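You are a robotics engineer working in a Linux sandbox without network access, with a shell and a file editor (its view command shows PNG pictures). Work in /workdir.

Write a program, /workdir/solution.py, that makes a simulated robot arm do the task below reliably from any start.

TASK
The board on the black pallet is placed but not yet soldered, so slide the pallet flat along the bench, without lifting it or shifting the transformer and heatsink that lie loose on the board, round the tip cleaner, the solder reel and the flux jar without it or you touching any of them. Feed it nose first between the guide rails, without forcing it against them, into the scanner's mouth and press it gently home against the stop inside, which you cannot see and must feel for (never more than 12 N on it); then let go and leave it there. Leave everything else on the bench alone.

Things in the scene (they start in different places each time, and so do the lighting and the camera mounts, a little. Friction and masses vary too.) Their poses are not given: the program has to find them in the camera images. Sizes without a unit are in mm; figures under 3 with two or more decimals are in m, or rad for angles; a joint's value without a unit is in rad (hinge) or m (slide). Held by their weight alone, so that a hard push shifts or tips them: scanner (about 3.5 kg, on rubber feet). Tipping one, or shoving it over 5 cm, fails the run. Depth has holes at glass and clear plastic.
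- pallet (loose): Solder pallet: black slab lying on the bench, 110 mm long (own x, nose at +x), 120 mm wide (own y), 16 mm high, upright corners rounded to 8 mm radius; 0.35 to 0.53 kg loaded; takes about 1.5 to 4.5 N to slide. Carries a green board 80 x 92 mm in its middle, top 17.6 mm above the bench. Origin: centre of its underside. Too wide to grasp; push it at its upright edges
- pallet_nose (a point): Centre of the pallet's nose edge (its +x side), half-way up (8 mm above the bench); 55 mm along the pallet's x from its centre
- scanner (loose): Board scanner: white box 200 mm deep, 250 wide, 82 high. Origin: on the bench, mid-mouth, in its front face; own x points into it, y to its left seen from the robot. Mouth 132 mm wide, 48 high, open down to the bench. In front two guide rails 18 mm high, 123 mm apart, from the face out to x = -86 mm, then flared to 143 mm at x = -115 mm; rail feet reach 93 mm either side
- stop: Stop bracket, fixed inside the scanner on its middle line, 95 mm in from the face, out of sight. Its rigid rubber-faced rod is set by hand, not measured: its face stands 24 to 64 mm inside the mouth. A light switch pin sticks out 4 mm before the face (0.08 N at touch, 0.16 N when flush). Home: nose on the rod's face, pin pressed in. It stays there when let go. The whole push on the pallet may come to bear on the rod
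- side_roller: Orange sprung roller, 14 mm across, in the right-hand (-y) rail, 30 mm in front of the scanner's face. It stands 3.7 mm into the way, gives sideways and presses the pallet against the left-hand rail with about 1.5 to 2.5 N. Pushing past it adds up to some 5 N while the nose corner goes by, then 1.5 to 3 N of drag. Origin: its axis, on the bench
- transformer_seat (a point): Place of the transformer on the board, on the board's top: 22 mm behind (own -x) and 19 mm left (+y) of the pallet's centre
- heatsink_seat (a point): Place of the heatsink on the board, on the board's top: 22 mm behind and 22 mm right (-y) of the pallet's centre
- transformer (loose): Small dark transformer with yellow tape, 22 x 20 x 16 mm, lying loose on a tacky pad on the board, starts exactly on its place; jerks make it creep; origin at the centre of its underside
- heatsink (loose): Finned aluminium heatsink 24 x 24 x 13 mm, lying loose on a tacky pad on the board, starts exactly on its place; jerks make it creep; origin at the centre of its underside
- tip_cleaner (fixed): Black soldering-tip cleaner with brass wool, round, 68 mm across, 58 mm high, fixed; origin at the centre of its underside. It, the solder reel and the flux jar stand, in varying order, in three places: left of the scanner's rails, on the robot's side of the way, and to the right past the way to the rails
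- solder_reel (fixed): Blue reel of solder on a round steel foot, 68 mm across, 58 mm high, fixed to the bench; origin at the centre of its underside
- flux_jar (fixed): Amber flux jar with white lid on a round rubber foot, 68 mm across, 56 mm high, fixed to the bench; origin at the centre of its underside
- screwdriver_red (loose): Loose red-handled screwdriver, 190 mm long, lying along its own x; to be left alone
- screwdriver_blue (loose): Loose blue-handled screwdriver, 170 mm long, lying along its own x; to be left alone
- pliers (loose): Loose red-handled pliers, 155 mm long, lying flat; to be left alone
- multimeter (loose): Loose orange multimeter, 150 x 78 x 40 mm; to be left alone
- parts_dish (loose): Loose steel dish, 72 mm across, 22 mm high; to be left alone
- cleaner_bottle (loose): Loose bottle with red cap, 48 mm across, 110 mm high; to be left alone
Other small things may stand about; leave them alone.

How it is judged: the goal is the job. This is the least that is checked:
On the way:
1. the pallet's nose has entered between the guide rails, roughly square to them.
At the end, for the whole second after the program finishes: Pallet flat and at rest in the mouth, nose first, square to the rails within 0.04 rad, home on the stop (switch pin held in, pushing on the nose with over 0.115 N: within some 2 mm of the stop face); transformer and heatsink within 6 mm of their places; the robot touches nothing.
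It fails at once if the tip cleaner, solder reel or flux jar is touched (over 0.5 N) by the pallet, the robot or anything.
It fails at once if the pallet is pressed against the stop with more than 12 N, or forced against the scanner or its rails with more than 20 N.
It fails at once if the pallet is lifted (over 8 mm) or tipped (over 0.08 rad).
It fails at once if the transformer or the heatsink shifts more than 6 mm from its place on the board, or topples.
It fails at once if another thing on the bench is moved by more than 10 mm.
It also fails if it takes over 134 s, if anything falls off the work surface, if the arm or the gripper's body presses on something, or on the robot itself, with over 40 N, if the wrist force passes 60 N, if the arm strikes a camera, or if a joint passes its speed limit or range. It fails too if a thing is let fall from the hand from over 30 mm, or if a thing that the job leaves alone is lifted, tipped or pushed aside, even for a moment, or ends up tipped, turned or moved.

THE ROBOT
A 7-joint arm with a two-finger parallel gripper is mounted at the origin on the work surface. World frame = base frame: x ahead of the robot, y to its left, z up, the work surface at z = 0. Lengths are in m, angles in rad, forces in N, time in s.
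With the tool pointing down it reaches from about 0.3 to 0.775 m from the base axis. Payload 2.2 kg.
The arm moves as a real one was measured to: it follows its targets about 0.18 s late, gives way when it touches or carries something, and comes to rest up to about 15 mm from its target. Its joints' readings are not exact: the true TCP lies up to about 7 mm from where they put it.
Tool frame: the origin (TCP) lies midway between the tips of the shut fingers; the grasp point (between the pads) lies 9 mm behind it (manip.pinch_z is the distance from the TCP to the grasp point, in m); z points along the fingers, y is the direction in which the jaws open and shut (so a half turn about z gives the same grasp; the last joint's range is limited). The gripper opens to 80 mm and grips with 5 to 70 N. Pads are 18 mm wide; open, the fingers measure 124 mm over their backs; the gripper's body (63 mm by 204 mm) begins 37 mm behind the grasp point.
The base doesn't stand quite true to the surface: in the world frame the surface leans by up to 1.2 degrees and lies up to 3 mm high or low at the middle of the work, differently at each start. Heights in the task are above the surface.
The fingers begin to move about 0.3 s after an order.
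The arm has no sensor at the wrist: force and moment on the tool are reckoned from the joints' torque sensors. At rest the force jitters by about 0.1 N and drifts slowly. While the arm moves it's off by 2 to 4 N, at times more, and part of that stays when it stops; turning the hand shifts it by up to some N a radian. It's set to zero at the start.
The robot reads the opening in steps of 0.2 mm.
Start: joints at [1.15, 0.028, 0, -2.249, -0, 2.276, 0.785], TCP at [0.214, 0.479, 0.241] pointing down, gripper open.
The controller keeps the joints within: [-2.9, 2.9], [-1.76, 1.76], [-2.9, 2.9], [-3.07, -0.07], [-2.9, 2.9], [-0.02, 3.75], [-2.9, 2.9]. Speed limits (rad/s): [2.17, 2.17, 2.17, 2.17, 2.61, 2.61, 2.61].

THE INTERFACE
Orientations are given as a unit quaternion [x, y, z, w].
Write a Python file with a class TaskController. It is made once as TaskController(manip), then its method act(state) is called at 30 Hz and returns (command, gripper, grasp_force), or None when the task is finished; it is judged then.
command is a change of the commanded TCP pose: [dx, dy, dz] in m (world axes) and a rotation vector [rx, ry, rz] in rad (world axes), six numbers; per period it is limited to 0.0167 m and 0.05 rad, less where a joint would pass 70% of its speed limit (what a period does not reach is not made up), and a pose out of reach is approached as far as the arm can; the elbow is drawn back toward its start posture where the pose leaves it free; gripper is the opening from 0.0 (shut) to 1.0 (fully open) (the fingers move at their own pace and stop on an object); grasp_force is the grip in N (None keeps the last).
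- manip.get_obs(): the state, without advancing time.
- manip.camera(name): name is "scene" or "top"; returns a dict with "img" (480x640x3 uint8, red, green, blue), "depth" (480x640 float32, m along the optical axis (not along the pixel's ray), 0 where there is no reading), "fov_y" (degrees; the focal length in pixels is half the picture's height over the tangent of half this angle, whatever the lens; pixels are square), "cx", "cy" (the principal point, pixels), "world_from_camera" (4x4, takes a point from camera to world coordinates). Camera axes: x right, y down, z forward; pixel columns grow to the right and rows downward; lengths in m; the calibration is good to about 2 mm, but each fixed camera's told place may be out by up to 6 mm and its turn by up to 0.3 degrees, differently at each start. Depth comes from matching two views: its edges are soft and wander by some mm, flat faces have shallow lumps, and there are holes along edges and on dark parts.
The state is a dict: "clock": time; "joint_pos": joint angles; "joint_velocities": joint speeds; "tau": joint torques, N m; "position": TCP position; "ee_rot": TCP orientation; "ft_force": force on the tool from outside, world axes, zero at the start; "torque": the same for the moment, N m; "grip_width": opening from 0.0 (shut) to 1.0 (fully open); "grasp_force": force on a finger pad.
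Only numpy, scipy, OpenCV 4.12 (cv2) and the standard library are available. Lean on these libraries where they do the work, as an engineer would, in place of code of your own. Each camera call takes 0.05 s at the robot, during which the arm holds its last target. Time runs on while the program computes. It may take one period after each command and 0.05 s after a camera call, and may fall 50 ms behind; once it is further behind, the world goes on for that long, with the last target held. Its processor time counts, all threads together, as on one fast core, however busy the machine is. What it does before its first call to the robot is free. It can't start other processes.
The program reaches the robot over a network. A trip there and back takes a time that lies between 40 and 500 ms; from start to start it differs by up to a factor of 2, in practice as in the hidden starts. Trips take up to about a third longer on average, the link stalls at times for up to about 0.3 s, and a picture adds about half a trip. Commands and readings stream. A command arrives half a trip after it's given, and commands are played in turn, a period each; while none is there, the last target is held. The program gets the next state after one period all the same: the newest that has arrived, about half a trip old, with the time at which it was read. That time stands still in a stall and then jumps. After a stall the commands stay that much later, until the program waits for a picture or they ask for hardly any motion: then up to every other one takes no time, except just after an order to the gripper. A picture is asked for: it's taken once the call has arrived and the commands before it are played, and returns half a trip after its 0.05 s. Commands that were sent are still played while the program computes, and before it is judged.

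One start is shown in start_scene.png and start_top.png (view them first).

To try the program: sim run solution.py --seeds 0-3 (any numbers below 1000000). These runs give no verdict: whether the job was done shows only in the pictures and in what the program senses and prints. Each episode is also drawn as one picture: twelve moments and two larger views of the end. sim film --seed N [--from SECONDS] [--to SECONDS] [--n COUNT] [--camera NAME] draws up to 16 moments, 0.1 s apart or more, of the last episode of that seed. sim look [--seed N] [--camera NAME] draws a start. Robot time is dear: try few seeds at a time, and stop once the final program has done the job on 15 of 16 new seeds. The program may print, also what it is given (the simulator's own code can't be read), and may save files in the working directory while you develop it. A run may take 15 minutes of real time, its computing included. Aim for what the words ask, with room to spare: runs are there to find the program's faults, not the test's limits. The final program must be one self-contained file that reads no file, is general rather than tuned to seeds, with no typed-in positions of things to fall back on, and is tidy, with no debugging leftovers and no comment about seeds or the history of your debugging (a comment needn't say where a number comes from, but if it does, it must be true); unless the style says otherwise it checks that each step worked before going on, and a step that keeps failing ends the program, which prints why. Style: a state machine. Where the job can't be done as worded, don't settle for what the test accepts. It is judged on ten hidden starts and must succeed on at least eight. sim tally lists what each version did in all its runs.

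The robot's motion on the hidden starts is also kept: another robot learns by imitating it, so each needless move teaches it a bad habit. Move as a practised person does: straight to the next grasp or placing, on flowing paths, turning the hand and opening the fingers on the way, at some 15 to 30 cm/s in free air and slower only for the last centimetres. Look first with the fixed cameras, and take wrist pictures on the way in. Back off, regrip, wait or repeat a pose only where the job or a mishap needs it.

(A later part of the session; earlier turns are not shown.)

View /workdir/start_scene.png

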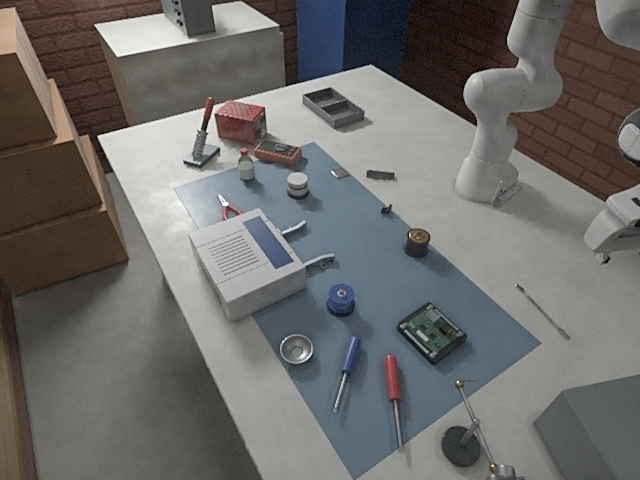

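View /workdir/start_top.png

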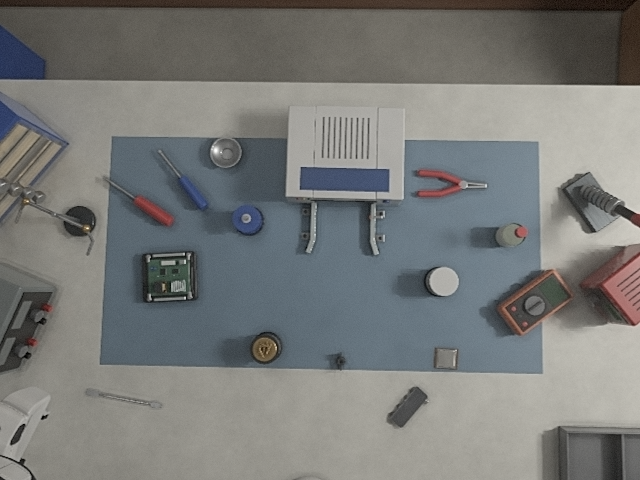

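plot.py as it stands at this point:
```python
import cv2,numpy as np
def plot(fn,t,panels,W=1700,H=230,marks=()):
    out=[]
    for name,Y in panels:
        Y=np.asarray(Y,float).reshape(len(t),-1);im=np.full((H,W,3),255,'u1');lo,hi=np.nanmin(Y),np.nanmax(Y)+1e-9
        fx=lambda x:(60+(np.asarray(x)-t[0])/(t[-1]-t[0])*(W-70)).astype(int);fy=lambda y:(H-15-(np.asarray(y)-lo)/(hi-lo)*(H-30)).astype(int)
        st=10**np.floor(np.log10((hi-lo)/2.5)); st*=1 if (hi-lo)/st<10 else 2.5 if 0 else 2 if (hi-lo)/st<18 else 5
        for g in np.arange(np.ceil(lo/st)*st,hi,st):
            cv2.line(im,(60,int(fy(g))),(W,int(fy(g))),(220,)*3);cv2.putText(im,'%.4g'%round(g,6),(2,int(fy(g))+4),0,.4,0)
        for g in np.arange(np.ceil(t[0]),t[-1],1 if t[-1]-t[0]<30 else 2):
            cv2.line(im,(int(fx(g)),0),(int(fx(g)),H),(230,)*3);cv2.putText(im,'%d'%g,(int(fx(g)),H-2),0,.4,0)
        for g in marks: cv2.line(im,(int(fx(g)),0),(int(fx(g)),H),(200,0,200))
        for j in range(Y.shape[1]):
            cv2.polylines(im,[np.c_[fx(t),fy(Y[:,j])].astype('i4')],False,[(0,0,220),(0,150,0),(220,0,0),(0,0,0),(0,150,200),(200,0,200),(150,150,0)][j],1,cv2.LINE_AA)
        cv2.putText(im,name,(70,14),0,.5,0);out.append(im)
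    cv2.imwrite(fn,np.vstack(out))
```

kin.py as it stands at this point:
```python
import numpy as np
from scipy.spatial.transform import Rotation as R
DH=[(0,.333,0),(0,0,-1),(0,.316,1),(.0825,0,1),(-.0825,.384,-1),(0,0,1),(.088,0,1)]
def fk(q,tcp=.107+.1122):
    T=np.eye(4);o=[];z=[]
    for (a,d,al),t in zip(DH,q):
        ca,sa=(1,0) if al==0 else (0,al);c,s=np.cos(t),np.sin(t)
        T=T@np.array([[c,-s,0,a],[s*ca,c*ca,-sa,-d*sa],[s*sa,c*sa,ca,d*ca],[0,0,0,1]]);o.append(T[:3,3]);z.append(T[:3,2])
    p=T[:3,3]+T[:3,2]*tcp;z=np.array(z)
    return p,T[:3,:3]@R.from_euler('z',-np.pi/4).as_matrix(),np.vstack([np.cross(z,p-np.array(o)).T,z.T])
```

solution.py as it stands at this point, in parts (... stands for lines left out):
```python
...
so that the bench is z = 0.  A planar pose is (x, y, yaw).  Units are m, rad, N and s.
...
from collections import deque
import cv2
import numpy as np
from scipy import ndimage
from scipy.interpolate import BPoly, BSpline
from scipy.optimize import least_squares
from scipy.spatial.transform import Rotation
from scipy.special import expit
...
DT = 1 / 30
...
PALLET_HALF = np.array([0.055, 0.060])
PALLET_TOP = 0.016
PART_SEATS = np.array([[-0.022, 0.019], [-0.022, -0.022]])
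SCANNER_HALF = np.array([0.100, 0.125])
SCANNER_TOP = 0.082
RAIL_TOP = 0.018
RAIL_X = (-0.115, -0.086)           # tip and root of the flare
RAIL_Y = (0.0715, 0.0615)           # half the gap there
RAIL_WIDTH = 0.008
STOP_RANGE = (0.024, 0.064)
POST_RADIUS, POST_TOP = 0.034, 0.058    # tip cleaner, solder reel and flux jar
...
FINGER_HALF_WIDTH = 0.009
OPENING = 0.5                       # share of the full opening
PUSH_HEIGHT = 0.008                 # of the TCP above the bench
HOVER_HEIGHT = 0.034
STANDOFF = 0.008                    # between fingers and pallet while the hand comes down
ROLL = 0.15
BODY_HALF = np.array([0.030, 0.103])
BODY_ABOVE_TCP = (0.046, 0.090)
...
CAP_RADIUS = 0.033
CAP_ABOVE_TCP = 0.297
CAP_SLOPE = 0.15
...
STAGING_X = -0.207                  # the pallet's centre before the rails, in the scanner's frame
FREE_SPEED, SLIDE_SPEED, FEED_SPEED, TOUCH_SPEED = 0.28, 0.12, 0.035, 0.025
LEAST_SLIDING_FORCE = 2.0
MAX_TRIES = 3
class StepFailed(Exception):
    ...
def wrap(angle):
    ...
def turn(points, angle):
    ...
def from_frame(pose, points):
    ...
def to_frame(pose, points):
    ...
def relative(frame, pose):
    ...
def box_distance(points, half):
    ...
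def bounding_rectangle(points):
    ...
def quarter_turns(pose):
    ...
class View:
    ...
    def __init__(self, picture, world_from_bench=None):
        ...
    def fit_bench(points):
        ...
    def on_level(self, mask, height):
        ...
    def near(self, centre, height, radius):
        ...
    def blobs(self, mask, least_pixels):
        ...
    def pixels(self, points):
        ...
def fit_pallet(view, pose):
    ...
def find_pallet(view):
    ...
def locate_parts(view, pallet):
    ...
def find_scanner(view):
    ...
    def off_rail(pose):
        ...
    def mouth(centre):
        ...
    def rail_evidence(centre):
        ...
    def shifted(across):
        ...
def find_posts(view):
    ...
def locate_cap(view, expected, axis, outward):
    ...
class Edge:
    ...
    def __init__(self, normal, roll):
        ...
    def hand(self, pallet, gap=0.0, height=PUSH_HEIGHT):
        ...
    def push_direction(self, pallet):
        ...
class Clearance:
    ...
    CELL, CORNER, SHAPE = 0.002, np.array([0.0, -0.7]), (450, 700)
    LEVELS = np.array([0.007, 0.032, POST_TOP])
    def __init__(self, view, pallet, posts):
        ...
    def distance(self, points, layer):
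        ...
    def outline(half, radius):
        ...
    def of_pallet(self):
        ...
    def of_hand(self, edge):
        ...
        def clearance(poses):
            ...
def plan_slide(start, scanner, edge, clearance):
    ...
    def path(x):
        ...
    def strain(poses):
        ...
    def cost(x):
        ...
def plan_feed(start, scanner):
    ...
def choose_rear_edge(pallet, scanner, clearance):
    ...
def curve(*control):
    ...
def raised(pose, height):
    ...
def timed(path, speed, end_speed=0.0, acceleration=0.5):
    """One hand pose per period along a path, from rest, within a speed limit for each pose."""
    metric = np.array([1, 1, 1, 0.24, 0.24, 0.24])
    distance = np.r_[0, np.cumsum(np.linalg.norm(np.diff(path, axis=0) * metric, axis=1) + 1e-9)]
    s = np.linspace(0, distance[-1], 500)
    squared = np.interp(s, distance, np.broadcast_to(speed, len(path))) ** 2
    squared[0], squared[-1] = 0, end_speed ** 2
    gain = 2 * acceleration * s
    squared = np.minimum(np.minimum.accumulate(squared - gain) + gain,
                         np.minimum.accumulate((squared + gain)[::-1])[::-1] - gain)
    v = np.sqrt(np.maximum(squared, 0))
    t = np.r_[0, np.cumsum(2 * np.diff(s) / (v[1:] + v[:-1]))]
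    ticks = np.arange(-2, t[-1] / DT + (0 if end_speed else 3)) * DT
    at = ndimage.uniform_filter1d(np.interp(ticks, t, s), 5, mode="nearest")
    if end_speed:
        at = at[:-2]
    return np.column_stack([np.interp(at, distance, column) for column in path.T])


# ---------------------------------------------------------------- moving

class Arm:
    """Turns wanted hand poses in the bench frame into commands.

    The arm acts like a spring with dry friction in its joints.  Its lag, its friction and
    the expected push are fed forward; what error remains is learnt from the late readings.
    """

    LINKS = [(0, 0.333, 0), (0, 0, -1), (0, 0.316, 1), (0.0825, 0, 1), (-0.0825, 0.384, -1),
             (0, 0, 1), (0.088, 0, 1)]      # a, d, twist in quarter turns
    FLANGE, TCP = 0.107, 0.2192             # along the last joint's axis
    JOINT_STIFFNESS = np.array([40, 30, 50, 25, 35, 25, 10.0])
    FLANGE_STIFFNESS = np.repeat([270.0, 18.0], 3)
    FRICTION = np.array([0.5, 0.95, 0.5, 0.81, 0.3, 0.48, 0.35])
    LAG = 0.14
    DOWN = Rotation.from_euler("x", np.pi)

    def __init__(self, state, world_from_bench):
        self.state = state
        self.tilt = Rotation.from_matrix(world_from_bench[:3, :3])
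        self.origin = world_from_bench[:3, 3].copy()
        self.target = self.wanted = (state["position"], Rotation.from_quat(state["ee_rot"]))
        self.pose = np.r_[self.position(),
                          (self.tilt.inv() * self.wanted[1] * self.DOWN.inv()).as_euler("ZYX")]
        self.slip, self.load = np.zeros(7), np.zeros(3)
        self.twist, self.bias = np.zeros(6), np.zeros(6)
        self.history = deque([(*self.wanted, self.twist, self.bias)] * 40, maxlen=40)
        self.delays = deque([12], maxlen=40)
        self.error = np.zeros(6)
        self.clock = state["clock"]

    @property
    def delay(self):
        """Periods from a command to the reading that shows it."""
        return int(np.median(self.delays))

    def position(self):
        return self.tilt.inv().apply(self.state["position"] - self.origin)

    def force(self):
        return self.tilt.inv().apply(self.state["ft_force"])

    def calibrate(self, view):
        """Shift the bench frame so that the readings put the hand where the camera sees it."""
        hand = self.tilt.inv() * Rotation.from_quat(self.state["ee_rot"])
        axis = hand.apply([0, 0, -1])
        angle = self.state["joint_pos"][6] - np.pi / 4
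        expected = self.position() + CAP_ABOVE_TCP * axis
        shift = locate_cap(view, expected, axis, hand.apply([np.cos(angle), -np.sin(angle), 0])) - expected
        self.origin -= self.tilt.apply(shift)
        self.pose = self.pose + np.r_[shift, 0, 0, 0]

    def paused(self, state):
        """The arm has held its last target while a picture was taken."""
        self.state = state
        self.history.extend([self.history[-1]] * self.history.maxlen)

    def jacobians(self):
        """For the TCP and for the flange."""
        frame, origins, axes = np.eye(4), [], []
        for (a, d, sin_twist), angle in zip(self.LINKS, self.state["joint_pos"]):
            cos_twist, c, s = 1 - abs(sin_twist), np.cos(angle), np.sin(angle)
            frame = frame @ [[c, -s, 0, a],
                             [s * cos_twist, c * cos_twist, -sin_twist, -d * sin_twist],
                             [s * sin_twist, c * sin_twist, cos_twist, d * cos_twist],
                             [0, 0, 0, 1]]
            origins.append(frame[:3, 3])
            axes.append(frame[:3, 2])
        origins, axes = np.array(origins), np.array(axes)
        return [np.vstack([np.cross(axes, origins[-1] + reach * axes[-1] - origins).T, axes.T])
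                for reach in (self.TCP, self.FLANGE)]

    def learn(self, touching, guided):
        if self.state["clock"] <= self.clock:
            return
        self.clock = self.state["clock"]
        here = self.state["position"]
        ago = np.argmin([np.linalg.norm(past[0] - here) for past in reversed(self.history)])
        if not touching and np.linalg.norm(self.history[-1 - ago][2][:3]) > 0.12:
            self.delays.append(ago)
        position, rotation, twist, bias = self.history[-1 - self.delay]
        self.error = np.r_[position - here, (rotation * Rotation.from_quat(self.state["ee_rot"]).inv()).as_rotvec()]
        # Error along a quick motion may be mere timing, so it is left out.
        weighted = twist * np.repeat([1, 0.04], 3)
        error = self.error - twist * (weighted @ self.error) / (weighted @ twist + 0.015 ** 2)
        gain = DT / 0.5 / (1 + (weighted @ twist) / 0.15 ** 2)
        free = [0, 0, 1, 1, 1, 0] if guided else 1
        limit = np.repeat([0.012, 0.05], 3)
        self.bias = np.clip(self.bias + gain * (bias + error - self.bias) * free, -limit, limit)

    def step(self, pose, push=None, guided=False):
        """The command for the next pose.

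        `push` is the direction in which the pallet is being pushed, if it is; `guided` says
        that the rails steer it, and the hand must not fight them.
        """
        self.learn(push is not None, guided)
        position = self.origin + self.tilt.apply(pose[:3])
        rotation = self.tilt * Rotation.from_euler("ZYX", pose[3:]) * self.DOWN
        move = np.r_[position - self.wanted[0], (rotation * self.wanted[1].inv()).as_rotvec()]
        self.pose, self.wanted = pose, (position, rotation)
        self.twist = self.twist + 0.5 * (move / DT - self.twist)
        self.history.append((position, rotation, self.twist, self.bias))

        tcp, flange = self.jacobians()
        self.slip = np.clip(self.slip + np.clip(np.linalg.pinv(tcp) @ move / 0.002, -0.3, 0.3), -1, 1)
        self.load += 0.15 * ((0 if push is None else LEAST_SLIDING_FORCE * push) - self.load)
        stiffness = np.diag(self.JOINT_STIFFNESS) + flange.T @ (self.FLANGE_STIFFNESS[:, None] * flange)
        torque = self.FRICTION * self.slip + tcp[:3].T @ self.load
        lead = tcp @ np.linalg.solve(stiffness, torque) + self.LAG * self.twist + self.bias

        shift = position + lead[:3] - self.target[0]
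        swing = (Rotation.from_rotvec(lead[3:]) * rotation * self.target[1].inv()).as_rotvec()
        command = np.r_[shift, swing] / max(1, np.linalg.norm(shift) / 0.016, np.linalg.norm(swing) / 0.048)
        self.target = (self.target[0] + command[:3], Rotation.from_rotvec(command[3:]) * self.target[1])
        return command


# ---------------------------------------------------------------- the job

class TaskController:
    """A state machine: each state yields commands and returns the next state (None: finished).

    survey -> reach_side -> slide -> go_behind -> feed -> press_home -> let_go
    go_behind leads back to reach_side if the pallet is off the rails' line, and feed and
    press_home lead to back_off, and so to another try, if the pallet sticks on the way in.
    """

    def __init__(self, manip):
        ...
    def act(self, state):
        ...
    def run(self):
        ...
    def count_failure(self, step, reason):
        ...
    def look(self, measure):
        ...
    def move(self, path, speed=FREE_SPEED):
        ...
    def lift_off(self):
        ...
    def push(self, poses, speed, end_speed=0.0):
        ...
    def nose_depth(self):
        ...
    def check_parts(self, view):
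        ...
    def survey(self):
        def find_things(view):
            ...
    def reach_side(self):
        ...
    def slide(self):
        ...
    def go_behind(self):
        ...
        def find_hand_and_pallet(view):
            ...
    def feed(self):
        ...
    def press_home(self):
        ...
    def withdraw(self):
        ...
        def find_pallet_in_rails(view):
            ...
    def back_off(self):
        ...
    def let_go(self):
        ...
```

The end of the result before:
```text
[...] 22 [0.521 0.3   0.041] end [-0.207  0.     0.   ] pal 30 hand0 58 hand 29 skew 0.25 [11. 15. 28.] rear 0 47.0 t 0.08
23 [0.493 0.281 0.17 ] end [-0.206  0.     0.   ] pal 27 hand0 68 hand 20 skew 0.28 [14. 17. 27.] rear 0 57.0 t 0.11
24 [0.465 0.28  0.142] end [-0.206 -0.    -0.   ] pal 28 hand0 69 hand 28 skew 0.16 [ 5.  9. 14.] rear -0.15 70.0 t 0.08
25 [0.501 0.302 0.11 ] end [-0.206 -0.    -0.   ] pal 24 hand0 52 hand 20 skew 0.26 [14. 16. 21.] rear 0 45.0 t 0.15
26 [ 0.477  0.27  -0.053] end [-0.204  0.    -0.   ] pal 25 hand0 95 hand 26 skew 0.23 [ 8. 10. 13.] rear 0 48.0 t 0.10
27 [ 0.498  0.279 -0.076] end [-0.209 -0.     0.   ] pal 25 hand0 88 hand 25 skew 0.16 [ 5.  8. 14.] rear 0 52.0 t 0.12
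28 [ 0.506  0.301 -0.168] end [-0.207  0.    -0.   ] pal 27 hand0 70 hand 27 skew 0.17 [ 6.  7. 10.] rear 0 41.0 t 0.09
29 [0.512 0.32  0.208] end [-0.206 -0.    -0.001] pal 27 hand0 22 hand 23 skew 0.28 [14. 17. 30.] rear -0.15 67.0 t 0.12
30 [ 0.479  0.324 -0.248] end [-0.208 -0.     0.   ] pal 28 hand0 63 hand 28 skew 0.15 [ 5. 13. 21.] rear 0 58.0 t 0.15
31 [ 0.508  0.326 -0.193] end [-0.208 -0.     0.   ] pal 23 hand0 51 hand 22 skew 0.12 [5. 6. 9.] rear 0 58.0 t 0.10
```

```bash
cd /workdir; mkdir -p logs; cat > tail.py <<'E'


import pickle
_T = TaskController
class _M:
    def __init__(s, m, o): s.m, s.o = m, o
    def get_obs(s): return s.m.get_obs()
    def camera(s, n):
        c = s.m.camera(n); s.o.pics.append((len(s.o.log), c, s.m.get_obs())); return c
class TaskController(_T):
    def __init__(s, manip):
        s.log, s.pics, s.notes = [], [], []
        super().__init__(_M(manip, s))
    def look(s, measure):
        o = s.arm.origin.copy() if s.arm else None; p = getattr(s, 'pallet', None)
        r = super().look(measure)
        f = lambda a: np.round(np.asarray(a) * 1e3, 1).tolist()
        v = View(s.pics[-1][1], s.bench)
        print('%.1f' % s.state['clock'], measure.__name__, 'rel', f(relative(s.scanner, s.pallet)), 'vs expected', p is not None and f(relative(p, s.pallet)),
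              'cal', o is not None and f(o - s.arm.origin), 'parts', f((locate_parts(v, s.pallet) - s.parts).ravel()), 'delay', s.arm and s.arm.delay)
        return r
    def act(s, st):
        out = super().act(st)
        g = s.commands.gi_frame
        if s.arm:
            a = s.arm
            s.log.append(dict(st, name=g.f_locals['state'].__name__ if g else 'end', pose=a.pose, err=a.error, bias=a.bias, slip=a.slip, pos=a.position(), delay=a.delay,
                 target=a.target[0], trot=a.target[1].as_quat(), wanted=a.wanted[0], wrot=a.wanted[1].as_quat(), nose=s.nose_depth(), load=a.load.copy()))
        if out is None or len(s.log) % 300 == 299:
            k = '%d' % (s.pics[0][1]['world_from_camera'][0, 3] * 1e6)
            if out is None: print('log', k)
            pickle.dump(dict(log=s.log, pics=s.pics if out is None else [], scanner=getattr(s, 'scanner', None), route=getattr(s, 'route', None), bench=s.bench), open(f'/workdir/logs/{k}.pk', 'wb'))
        return out
E
cat > go.sh <<'E'
cat solution.py tail.py > dev.py; sim run dev.py --seeds $1
E
cat > pl.py <<'E'
import sys,pickle,numpy as np
from plot import plot
d=pickle.load(open(f'logs/{sys.argv[1]}.pk','rb'));log=d['log'];g=lambda k:np.array([l[k] for l in log])
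t=np.arange(len(log))/30;n=g('name');mk=t[1:][n[1:]!=n[:-1]]
ah=np.array([np.cos(d['scanner'][2]),np.sin(d['scanner'][2]),0]);pos=g('pos');ck=g('clock')
from kin import fk
v=np.array([fk(l['joint_pos'])[2][:3]@l['joint_velocities'] for l in log])
plot('pics/a.png',t,[('z mm meas, ref',np.clip(np.c_[pos[:,2],g('pose')[:,2]]*1e3,0,45)),('err mm',np.clip(g('err')[:,:3]*1e3,-20,25)),('rot err',np.clip(g('err')[:,3:],-.05,.05)),('bias mm',g('bias')*[1e3,1e3,1e3,200,200,200]),('F',g('ft_force')),('speed mm/s',np.clip(np.linalg.norm(v,axis=1)*1e3,0,130)),('nose',np.clip(g('nose')*1e3,-160,99))],H=230,marks=mk)
E
sh go.sh 0
```

```text
seed 0: ran (13.99 s, 0.35 s of it while the program computed)
  peaks (forces smoothed over 0.04 s; joint_speed as a share of its limit): {'wrist_N': 4.07, 'joint_speed': 0.43}
  printed:
    0.3 find_things rel [-214.6, 403.5, 234.7] vs expected False cal False parts [0.0, 0.0, 0.0, 0.0] delay None
    3.3 calibrate rel [-214.6, 403.5, 234.7] vs expected [0.0, 0.0, 0.0] cal [2.6, -2.2, -2.4] parts [-1.2, 0.2, -1.0, -0.3] delay 10
    12.4 find_hand_and_pallet rel [-235.3, 12.0, -379.1] vs expected [-28.2, 12.0, -379.3] cal [-1.8, 2.9, 3.4] parts [nan, nan, nan, nan] delay 10
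    Stopped in go_behind: the pallet has turned away from the rails.
    log 476354
seed 0 drawn, picture: /workdir/pics/film_35_0.png
1 run
```

```bash
cd /workdir; python3 pl.py 476354; sim film --seed 0 --from 3.5 --to 11 --n 12 --camera top
```

View /workdir/pics/a.png

View /workdir/pics/film_35_0.png

```text
picture: /workdir/pics/part_0_0.png
```

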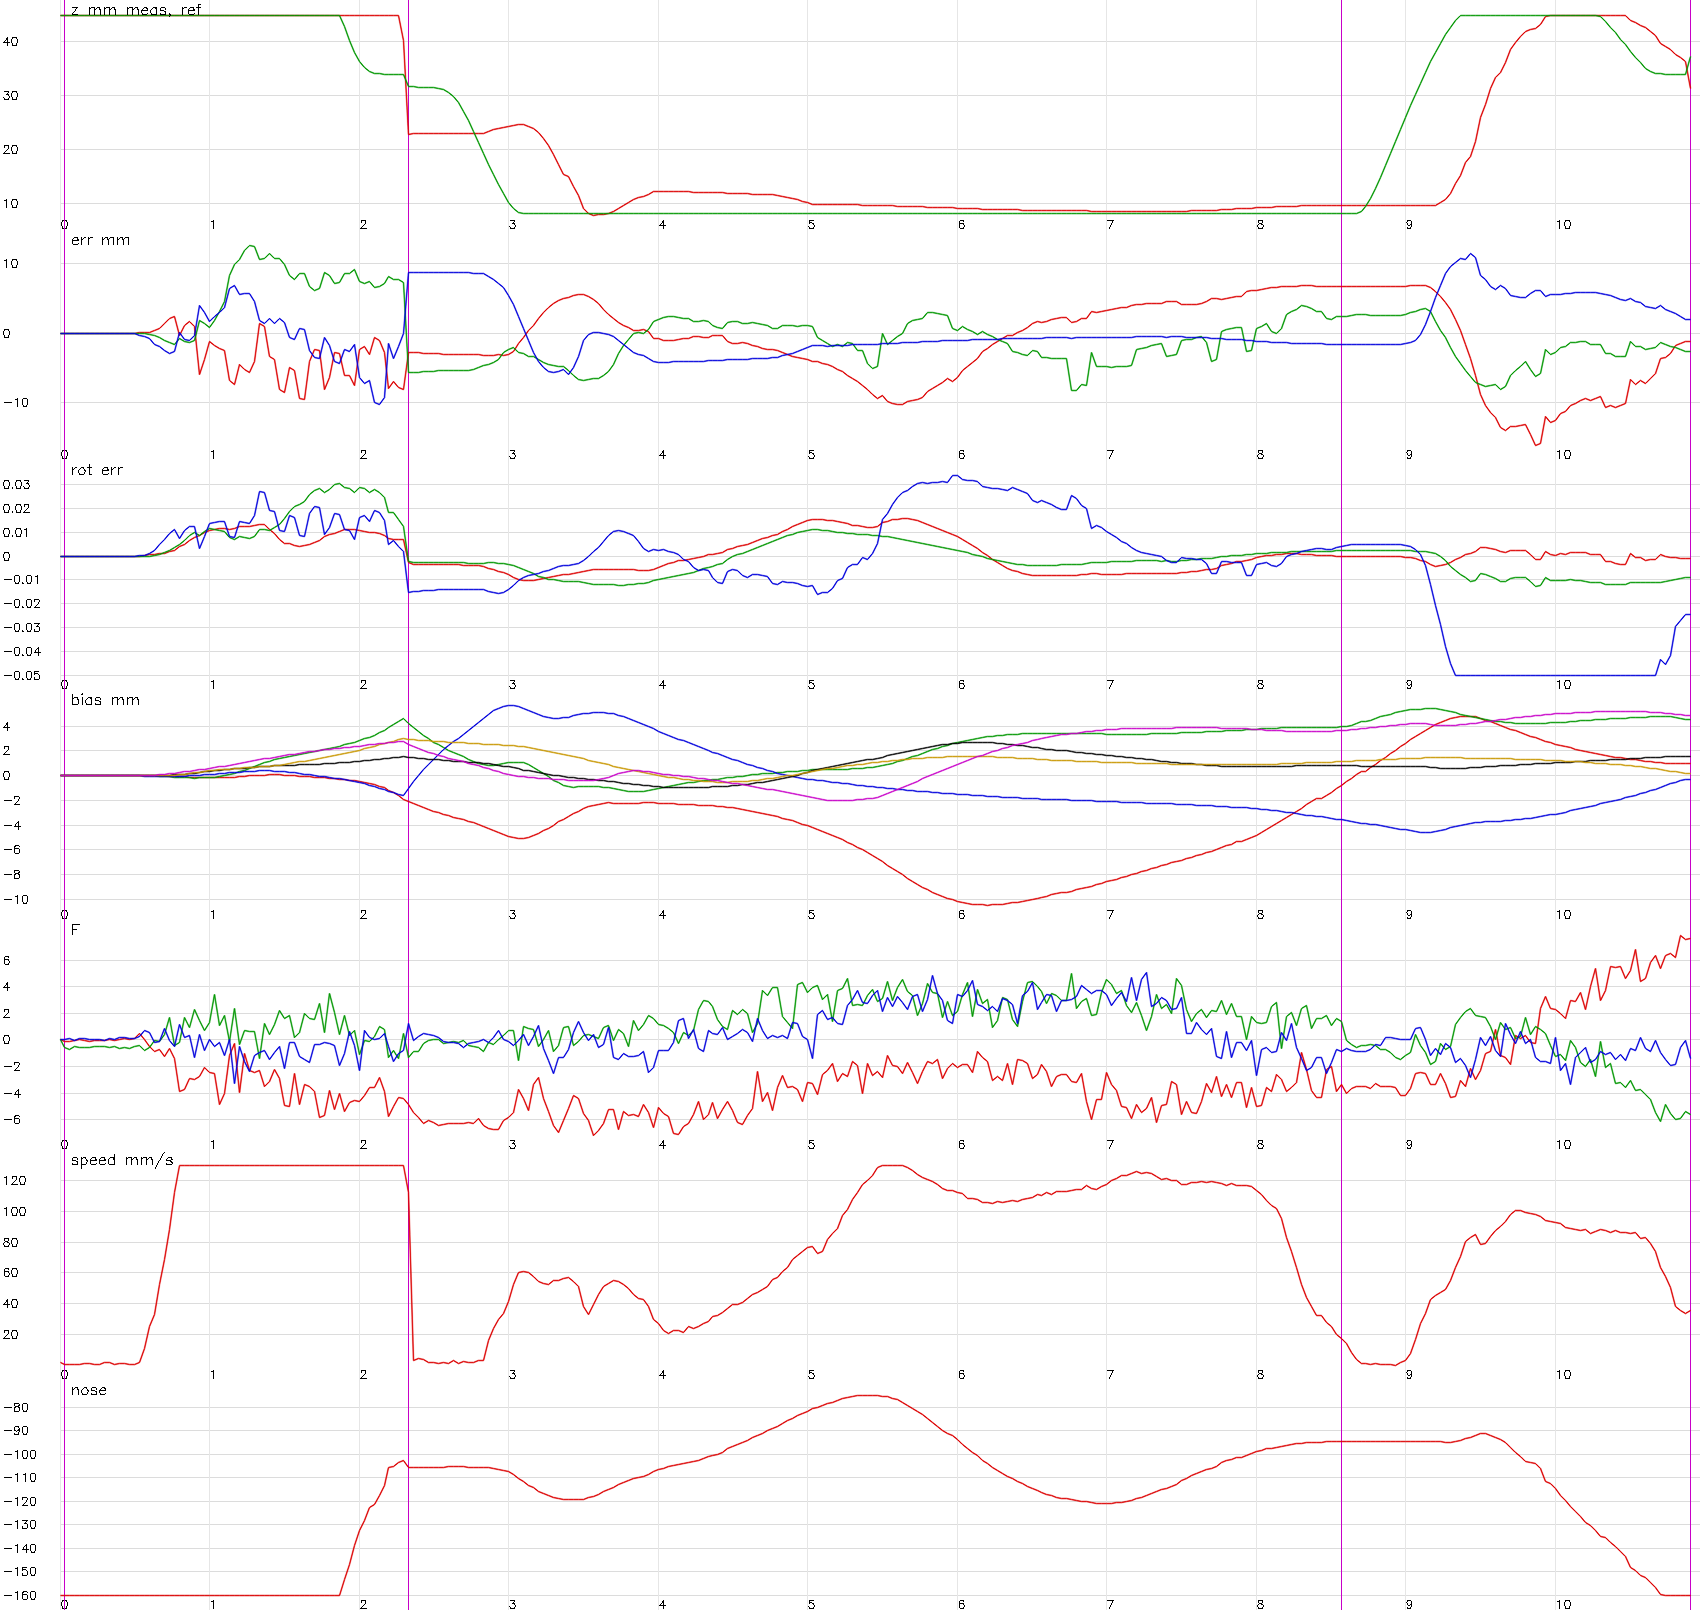

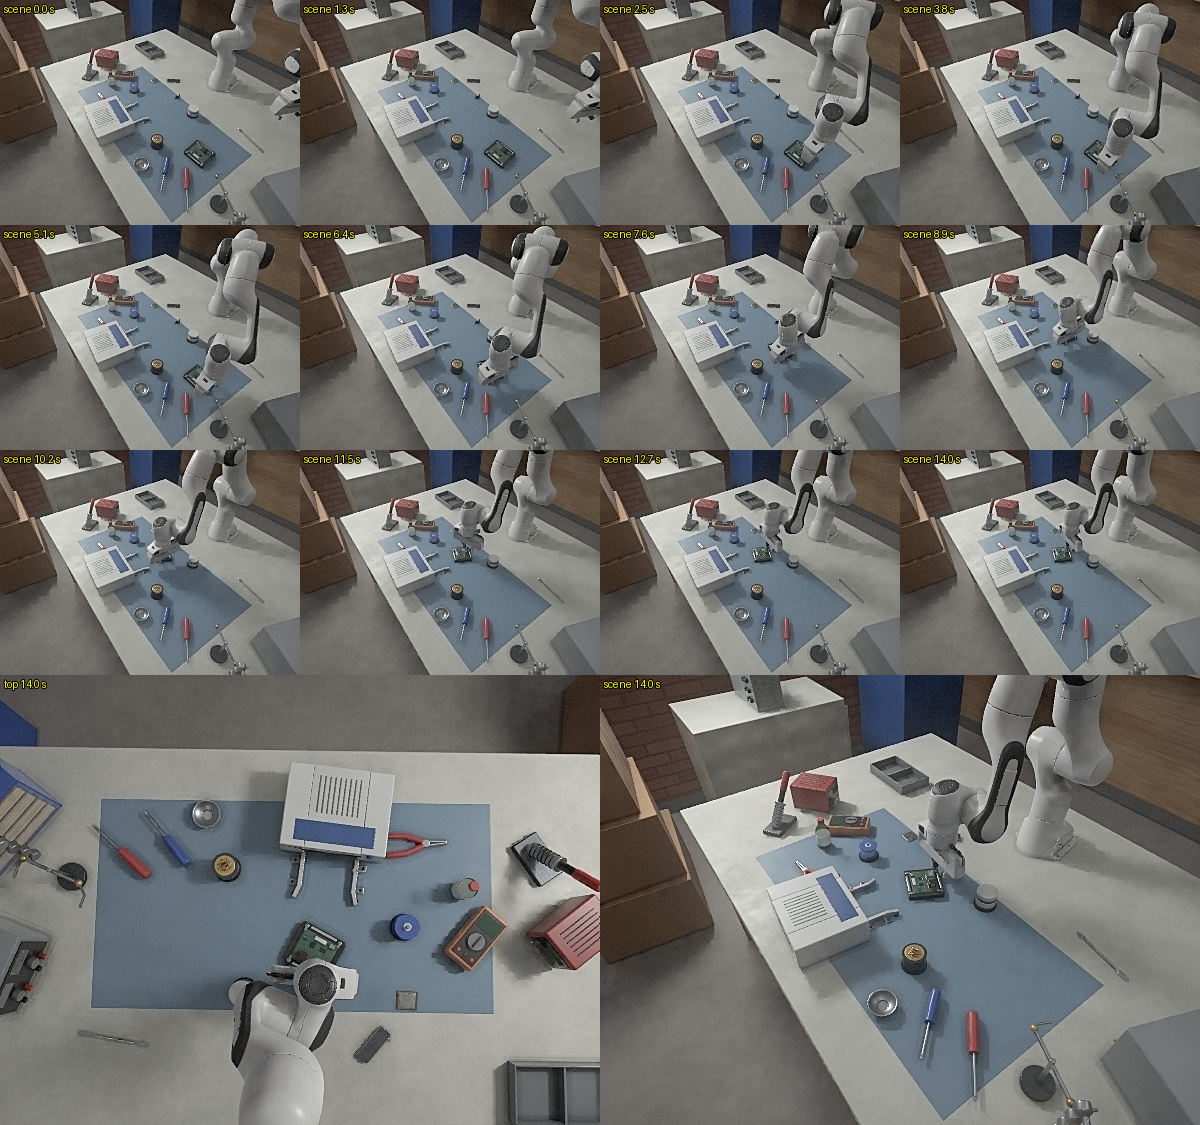

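View /workdir/pics/part_0_0.png

```bash
cd /workdir; cat > t4.py <<'E'
import pickle,numpy as np
from solution import *
np.set_printoptions(suppress=True,linewidth=200,precision=4)
d=pickle.load(open('logs/476354.pk','rb'));log=d['log'];W=d['bench']
for i,c,st in d['pics'][1:]:
    for l in log[i-2:i]+[st]+log[i:i+3]: print(l['clock'],l['position'],l['joint_velocities'])
    v=View(c,W);x=(st['position']-W[:3,3])@W[:3,:3];Rm=W[:3,:3].T@Rotation.from_quat(st['ee_rot']).as_matrix()
    ax=-Rm[:,2];a=st['joint_pos'][6]-np.pi/4;out=Rm@[np.cos(a),-np.sin(a),0];e=x+ax*CAP_ABOVE_TCP
    print(locate_cap(v,e,ax,out)-e)
print(d['route'][::2])
E
python3 t4.py
```

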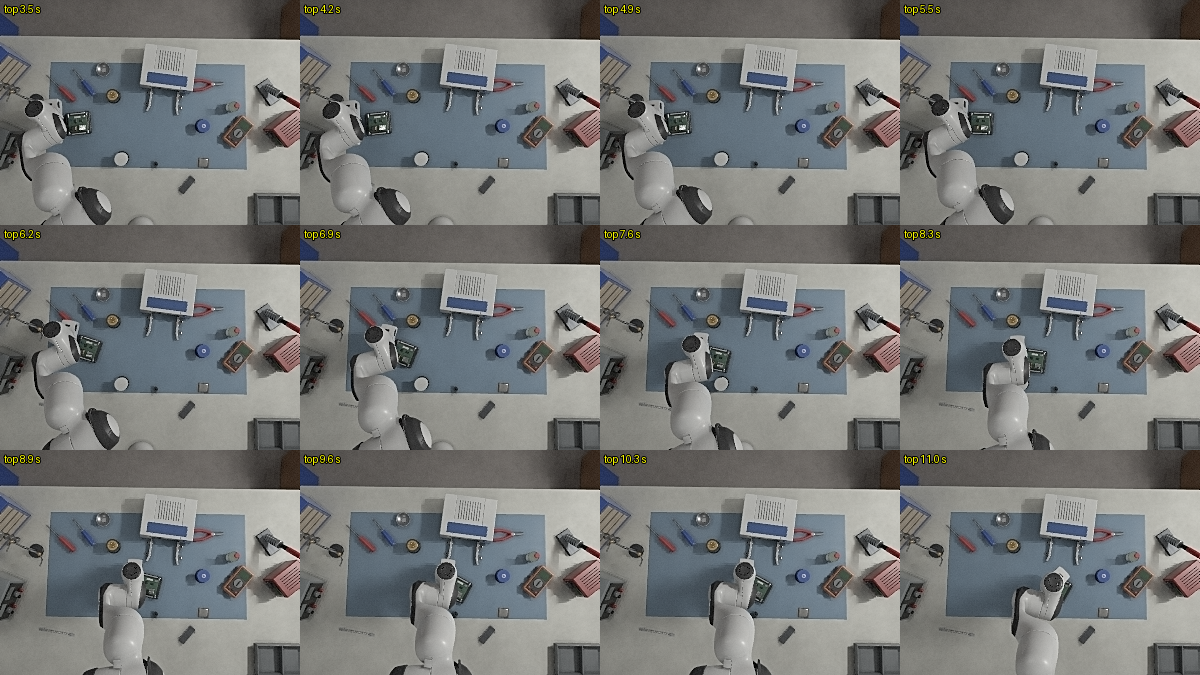

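```text
2.7333 [0.5118 0.3729 0.0551] [-0.1295  0.404   0.0876  0.3048  0.0008  0.0014 -0.1742]
2.7667 [0.5128 0.373  0.0505] [-0.0998  0.3587  0.0849  0.2558  0.0009  0.0011 -0.1214]
3.3 [0.5081 0.3858 0.0356] [-0.0087 -0.0005  0.0136  0.0059  0.0023  0.0006  0.0014]
2.825 [0.5131 0.3737 0.0434] [-0.0465  0.2726  0.0764  0.1734  0.001   0.0031 -0.0341]
3.4167 [0.5082 0.3859 0.0357] [-0.0074  0.0007  0.0024  0.0013 -0.0012  0.0012  0.0009]
3.45 [0.5082 0.3858 0.0357] [-0.0076  0.0016  0.0016 -0.0005 -0.0003 -0.0026  0.0008]
[ 0.0026 -0.0022 -0.0024]
11.8917 [ 0.3939 -0.0707  0.0455] [-0.0006  0.0269 -0.0031 -0.0799  0.0577  0.1252  0.3548]
11.925 [ 0.393  -0.071   0.0447] [ 0.0006  0.0532  0.0015 -0.0555  0.0589  0.1231  0.2853]
12.45 [ 0.3906 -0.0689  0.0365] [-0.0315  0.0011  0.0233  0.0009  0.0005  0.0044  0.001 ]
11.9583 [ 0.3923 -0.0713  0.0438] [ 0.0013  0.0782 -0.0011 -0.0339  0.0526  0.1173  0.2155]
[0.0008 0.0007 0.0009]
[[ 0.5128  0.316   0.1167]
 [ 0.5178  0.2951 -0.0193]
 [ 0.5184  0.2747 -0.1139]
 [ 0.5157  0.2547 -0.1727]
 [ 0.5106  0.235  -0.2014]
 [ 0.5041  0.2155 -0.2056]
 [ 0.497   0.196  -0.191 ]
 [ 0.4903  0.1765 -0.1632]
 [ 0.4846  0.1568 -0.1274]
 [ 0.4799  0.1371 -0.0876]
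 [ 0.4763  0.1172 -0.0477]
 [ 0.4736  0.0972 -0.0119]
 [ 0.4719  0.0771  0.016 ]
 [ 0.4711  0.0568  0.0318]
 [ 0.4713  0.0365  0.032 ]
 [ 0.4722  0.0161  0.0178]
 [ 0.4733 -0.0044 -0.0065]
 [ 0.4744 -0.0248 -0.0365]
 [ 0.4749 -0.0452 -0.068 ]
 [ 0.4745 -0.0655 -0.0966]
 [ 0.4728 -0.0856 -0.1178]]
```

```bash
cd /workdir; cat > t5.py <<'E'
import sys,pickle,numpy as np
from plot import plot
from kin import *
d=pickle.load(open(f'logs/{sys.argv[1]}.pk','rb'));log=d['log'];g=lambda k:np.array([l[k] for l in log])
t=np.arange(len(log))/30;v=g('joint_velocities');n=int(np.median(g('delay')));sl=np.roll(g('slip'),n,0)
plot('pics/a.png',t,[(f'q{j+1} vel, slip',np.c_[np.clip(v[:,j],-.2,.2),sl[:,j]*.1]) for j in range(7)]+[('err',np.clip(g('err')[:,:3]*1e3,-15,15))],H=200)
E
python3 t5.py 476354
```

View /workdir/pics/a.png

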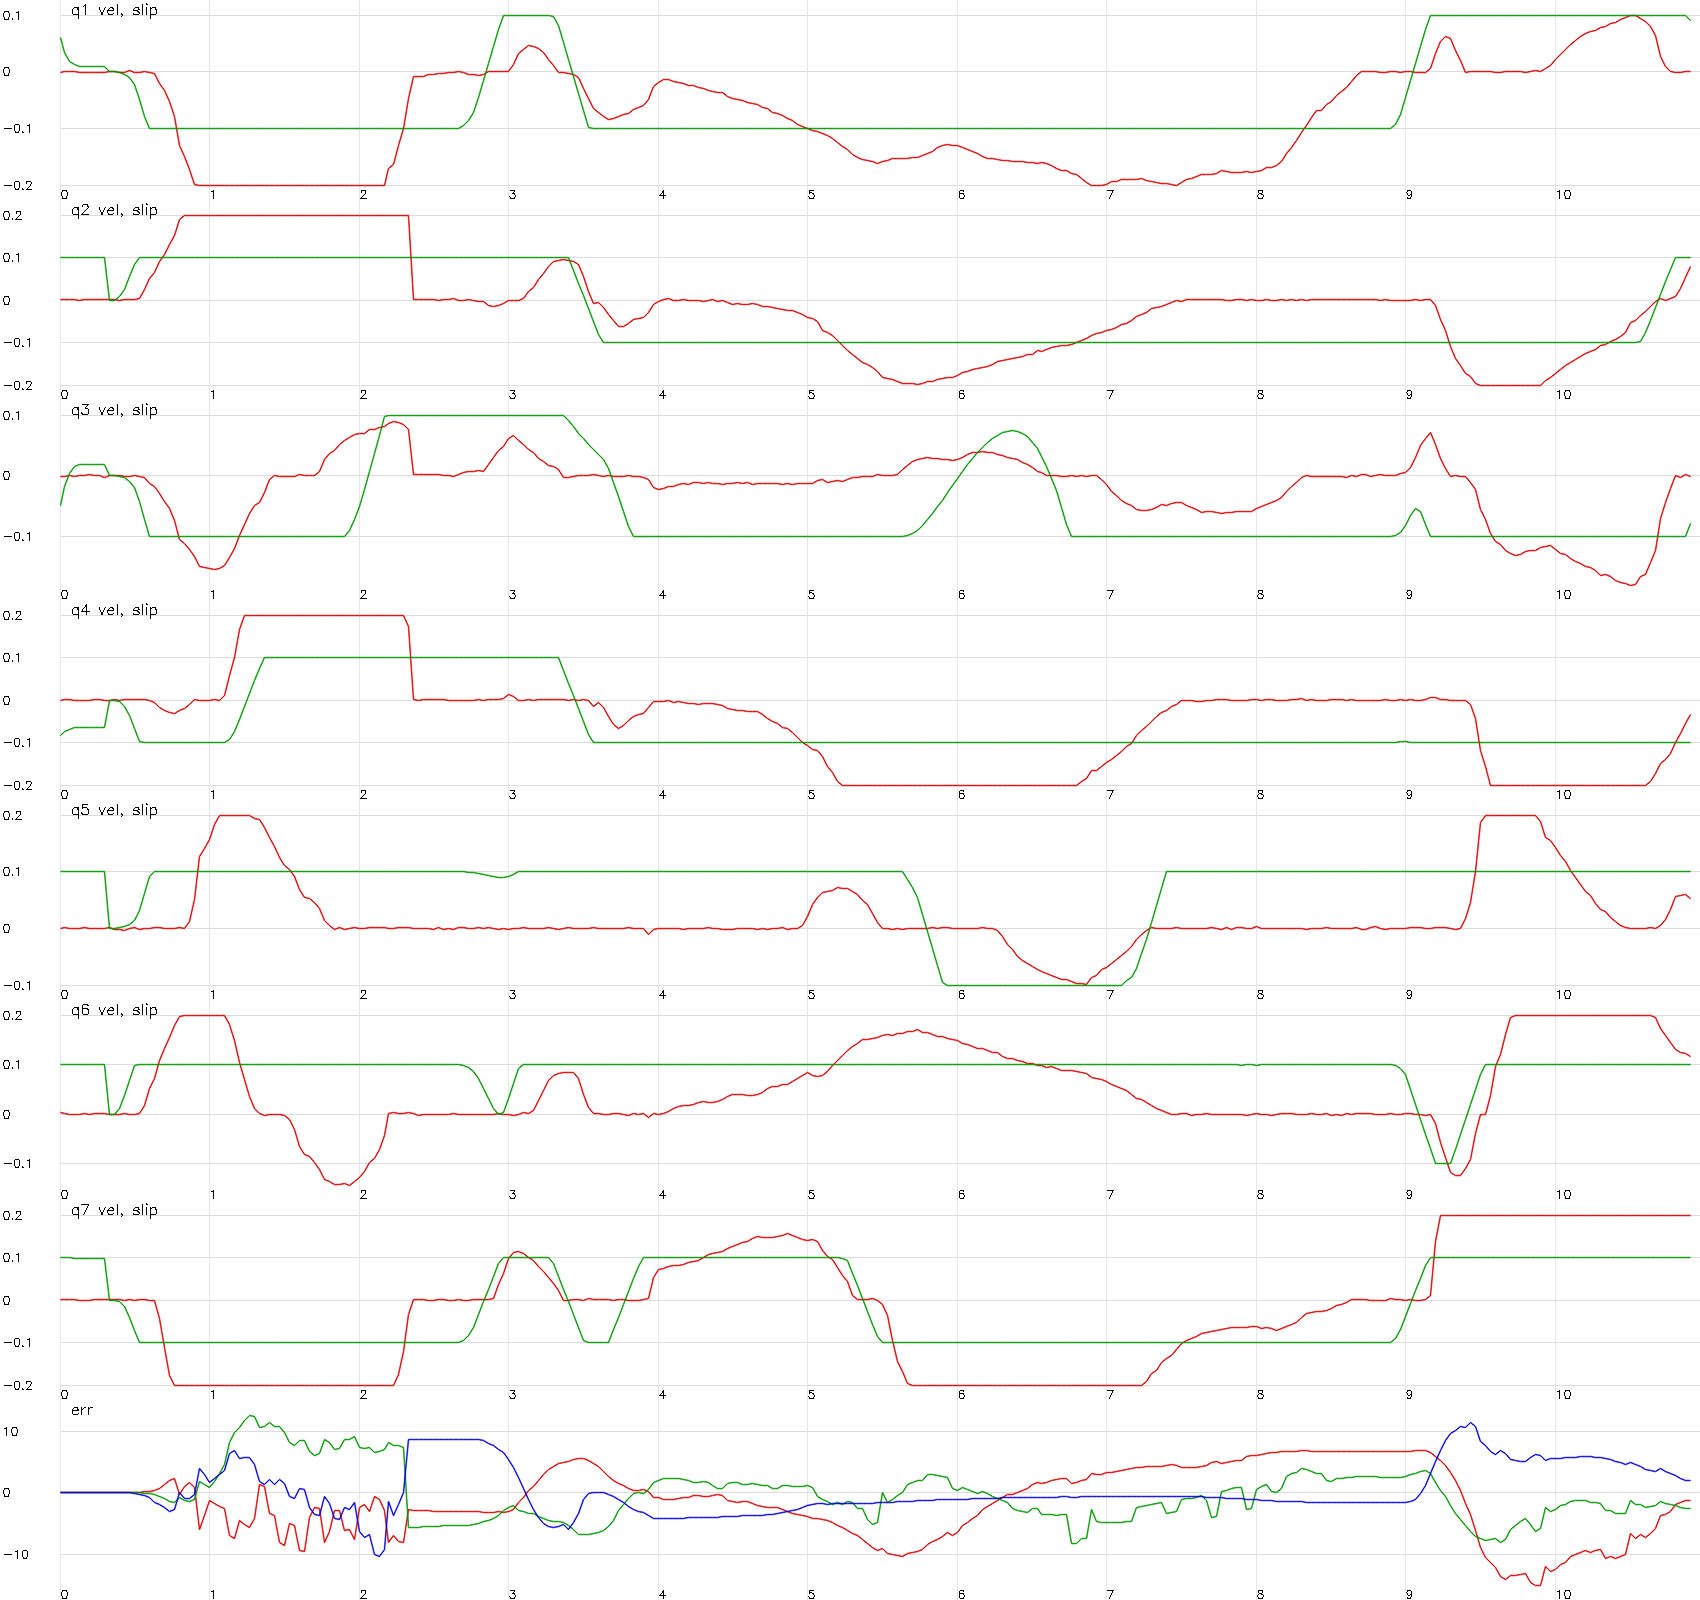

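```bash
cd /workdir; which gcc cc g++; cat > armfit.py <<'E'
import os;os.environ['OMP_NUM_THREADS']='1';os.environ['OPENBLAS_NUM_THREADS']='1'
import pickle,numpy as np,sys
from kin import *
np.set_printoptions(suppress=True,linewidth=200,precision=3)
Q0=np.array([1.15,.028,0,-2.249,0,2.276,.785])
MS=[4.97,.647,3.23,3.59,1.226,1.667,1.5];CM=[(.004,.002,-.048),(-.003,-.029,.0035),(.0275,.039,-.0665),(-.053,.104,.027),(-.012,.041,-.038),(.06,-.014,-.0105),(.005,0,.1)]
IN=[.02,.02,.025,.025,.025,.004,.006]
def mass(q):
    T=np.eye(4);o=[];z=[];M=np.zeros((7,7))
    for i,((a,d,al),t) in enumerate(zip(DH,q)):
        ca,sa=(1,0) if al==0 else (0,al);c,s=np.cos(t),np.sin(t)
        T=T@np.array([[c,-s,0,a],[s*ca,c*ca,-sa,-d*sa],[s*sa,c*sa,ca,d*ca],[0,0,0,1]]);o.append(T[:3,3]);z.append(T[:3,2])
        p=T[:3,:3]@CM[i]+T[:3,3];Jv=np.cross(z,p-np.array(o));Z=np.array(z);M[:i+1,:i+1]+=MS[i]*Jv@Jv.T+IN[i]*Z@Z.T
    return M
def ikstep(q,P,Rt,k):
    for it in range(2):
        p,Rm,J=fk(q);Ji=np.linalg.pinv(J);q=q+Ji@np.r_[P-p,R.from_matrix(Rt@Rm.T).as_rotvec()]
        if it==0:q=q+k*(np.eye(7)-Ji@J)@(Q0-q)
    return q
def load(fn,k):
    d=pickle.load(open(fn,'rb'))
    if isinstance(d,tuple):
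        log=d[0];g=lambda k:np.array([l[k] for l in log]);P=g('cmd');y=g('yaw');y=y[0]+np.cumsum(np.clip(np.diff(y,prepend=y[0]),-.05,.05))
        Rt=(R.from_euler('z',y[:,None])*R.from_euler('x',np.pi)).as_matrix();pi=[p['i'] for p in d[1]];t=np.arange(len(log))/30
        skip=((t>6.7)&(t<9.7))|((t>21.5)&(t<24.3))|((t>29.8)&(t<32));F=np.zeros((len(log),3))
    else:
        log=d['log'];g=lambda k:np.array([l[k] for l in log]);P=g('target');Rt=R.from_quat(g('trot')).as_matrix();pi=[p[0] for p in d['pics']];F=g('load')/2
        skip=(g('nose')>-.095)&np.isin(g('name'),['feed','press_home','let_go'])
    q=Q0.copy();QT=[]
    for p,r in zip(P,Rt): q=ikstep(q,p,r,k);QT.append(q)
    ck=g('clock');n=len(log);tt=np.zeros(n);ed=sorted(set([0]+[p for p in pi if p<n]+[n]))
    for a,b in zip(ed,ed[1:]): i=np.arange(a,b);tt[a:b]=i/30+np.median(ck[a:b]-i/30)
    T=np.arange(ck[0],ck[-1],1/60);u=np.r_[True,np.diff(ck)>0];Q=g('joint_pos')
    ip=lambda Y,x=ck[u],m=u:np.column_stack([np.interp(T,x,c) for c in Y[m].T])
    q=ip(Q);j=np.clip(np.searchsorted(ck,T),0,n-1);ok=abs(ck[j]-T)<.05
    # held targets over pictures
    ti=[];qi=[];fi=[]
    for i in range(n):
        if i in pi and i: ti.append(tt[i]-1/30);qi.append(QT[i-1]);fi.append(F[i-1])
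        ti.append(tt[i]);qi.append(QT[i]);fi.append(F[i])
    return dict(T=T,q=q,v=ip(g('joint_velocities')),ok=ok&~skip[j],skip=skip[j],ti=np.array(ti),qi=np.array(qi),fi=np.array(fi),J=np.array([fk(x)[2] for x in q]),Jf=np.array([fk(x,.107)[2] for x in q]),M=np.array([mass(x) for x in q]))
X0=np.r_[40,30,50,25,35,25,10, 400,15, 4,6,5,5,3,2,1, 37,2, .6,1,.6,1,.5,.5,.4, np.zeros(7), 1,.2, 0.]
SC=np.r_[X0[:25]*.4,np.full(7,.15),.3,.15,.6]
def dyn(X,q,v,qt,J,Jf,M,F,h=1/60):
    Jx=Jf+X[:,34,None,None]*(J-Jf);I=np.eye(7);Jt=Jx.transpose(0,2,1)
    K=X[:,:7,None]*I+Jt@(np.repeat(X[:,7:9],3,1)[:,:,None]*Jx);D=X[:,9:16,None]*I+Jt@(np.repeat(X[:,16:18],3,1)[:,:,None]*Jx)
    Mm=X[:,32,None,None]*M+X[:,33,None,None]*I
    A=Mm/h+D+h*K;b=(Mm@v[...,None]/h+K@(qt-q)[...,None])[...,0]-X[:,25:32]-F@J[:3];f=X[:,18:25];v=v.copy()
    for _ in range(5):
        for j in range(7):
            r=b[:,j]-np.einsum('bi,bi->b',A[:,j],v)+A[:,j,j]*v[:,j];v[:,j]=(r-np.clip(r,-f[:,j],f[:,j]))/A[:,j,j]
    return q+h*v,v
def sim(a):
    X,dl,fo,d=a;B=len(X);q=np.tile(d['q'][0],(B,1));v=q*0;out=[]
    tq=d['T'][:,None]-dl;QT=np.stack([np.interp(tq,d['ti'],c) for c in d['qi'].T],-1);F=np.stack([np.interp(tq,d['ti'],c) for c in d['fi'].T],-1)*fo[:,None]
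    for i in range(len(d['T'])):
        q,v=dyn(X,q,v,QT[i],d['J'][i],d['Jf'][i],d['M'][i],F[i])
        if d['skip'][i]:q[:]=d['q'][i];v[:]=d['v'][i]
        out.append(q-d['q'][i])
    e=np.array(out)[d['ok']][::2];J=d['J'][d['ok']][::2];c=np.einsum('tij,tbj->tbi',J,e)*[1e3,1e3,2e3,200,200,200]
    tw=np.einsum('tij,tj->ti',J,d['v'][d['ok']][::2])*[1e3,1e3,2e3,200,200,200];s=(tw**2).sum(1)
    c=c-tw[:,None]*(np.einsum('ti,tbi->tb',tw,c)/(s+60**2)[:,None])[...,None]*.8
    return np.concatenate([c,e*40],-1).transpose(1,0,2).reshape(B,-1)
if __name__=='__main__':
    from multiprocessing import Pool
    fs=sys.argv[2:];k=float(sys.argv[1]);Ds=[load(f,k) for f in fs];n=len(fs)
    x0=np.r_[X0,[.33]*n,[3.]*n];sc=np.r_[SC,[.08]*n,[1.5]*n];x=x0.copy();pool=Pool(4)
    def ev(Z): return np.hstack(pool.map(sim,[(Z[:,:35],Z[:,35+i],Z[:,35+n+i],d) for i,d in enumerate(Ds)]))
    for it in range(8):
        Rr=ev(np.vstack([x,x+np.diag(sc)*.05]));r=Rr[0];Jm=(Rr[1:]-r).T/.05;w=1/np.sqrt(1+(r/1.)**2)
        H=Jm.T@(w[:,None]*Jm)+30*np.eye(len(x));gr=Jm.T@(w*r)+30*(x-x0)/sc
        Z=np.array([x-sc*a*np.linalg.solve(H+l*np.eye(len(x)),gr) for l in(0,100,1000) for a in(.5,1,1.6)]);Z[:,:25]=np.maximum(Z[:,:25],.02);Z[:,32:34]=np.maximum(Z[:,32:34],.02)
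        c=(np.sqrt(1+ev(Z)**2)-1).sum(1)+15*(((Z-x0)/sc)**2).sum(1);x=Z[c.argmin()]
    print(k,c.min(),r.reshape(-1,13).std(0))
    for nm,a,b in(('Kq',0,7),('Kx',7,9),('Dq',9,16),('Dx',16,18),('f',18,25),('off',25,32),('M,arm,pt',32,35),('delay,F',35,99)):print(nm,x[a:b])
    np.save(f'x_{k}.npy',x[:35])
E
time (for k in 0.02 0.05 0.1; do python3 armfit.py $k data/e1_4763.pk logs/476354.pk > fit_$k.txt & done; wait); cat fit_*.txt
```

```text
0.02 20381.05099988808 [1.82  1.93  9.605 2.635 2.096 1.737 1.796 0.459 1.631 0.248 1.558 0.398 1.708]
Kq [ 1.337 21.102  2.652 27.078  1.052 15.189  0.519]
Kx [330.216   8.866]
Dq [3.102 4.7   4.704 7.84  0.071 0.699 0.065]
Dx [43.361  2.007]
f [0.543 1.207 0.358 0.989 0.23  0.616 0.117]
off [ 0.222  0.423 -0.417 -0.521  0.055 -0.414 -0.108]
M,arm,pt [ 1.337  0.089 -0.306]
delay,F [0.335 0.352 3.    0.51 ]
0.05 19022.465275897906 [1.516 1.931 9.274 1.935 1.849 1.938 1.583 0.474 1.47  0.301 1.245 0.446 1.374]
Kq [ 0.916 18.657  2.371 22.768  0.02  12.907  0.401]
Kx [238.446   4.858]
Dq [2.633 4.337 3.382 6.481 0.188 0.965 0.038]
Dx [30.965  1.124]
f [0.274 0.947 0.375 0.713 0.029 0.489 0.063]
off [ 0.03   0.353 -0.364 -0.437  0.002 -0.333 -0.072]
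M,arm,pt [ 1.031  0.03  -0.413]
delay,F [0.335 0.356 3.    0.275]
0.1 18705.947164088637 [1.425 1.791 8.901 1.896 1.916 1.891 1.521 0.478 1.398 0.325 1.43  0.478 1.542]
Kq [ 1.665 22.48   3.055 23.646  0.02  13.897  0.47 ]
Kx [249.278   4.701]
Dq [4.157 5.395 4.826 6.814 0.278 0.839 0.033]
Dx [30.226  1.104]
f [0.378 1.08  0.528 0.712 0.04  0.537 0.065]
off [ 0.151  0.405 -0.417 -0.492  0.014 -0.359 -0.077]
M,arm,pt [ 1.086  0.036 -0.463]
delay,F [0.332 0.356 3.    0.347]
which: no gcc in (/usr/local/sbin:/usr/local/bin:/usr/sbin:/usr/bin:/sbin:/bin)
which: no cc in (/usr/local/sbin:/usr/local/bin:/usr/sbin:/usr/bin:/sbin:/bin)
which: no g++ in (/usr/local/sbin:/usr/local/bin:/usr/sbin:/usr/bin:/sbin:/bin)

real	0m19.435s
user	1m6.086s
sys	0m0.942s
```

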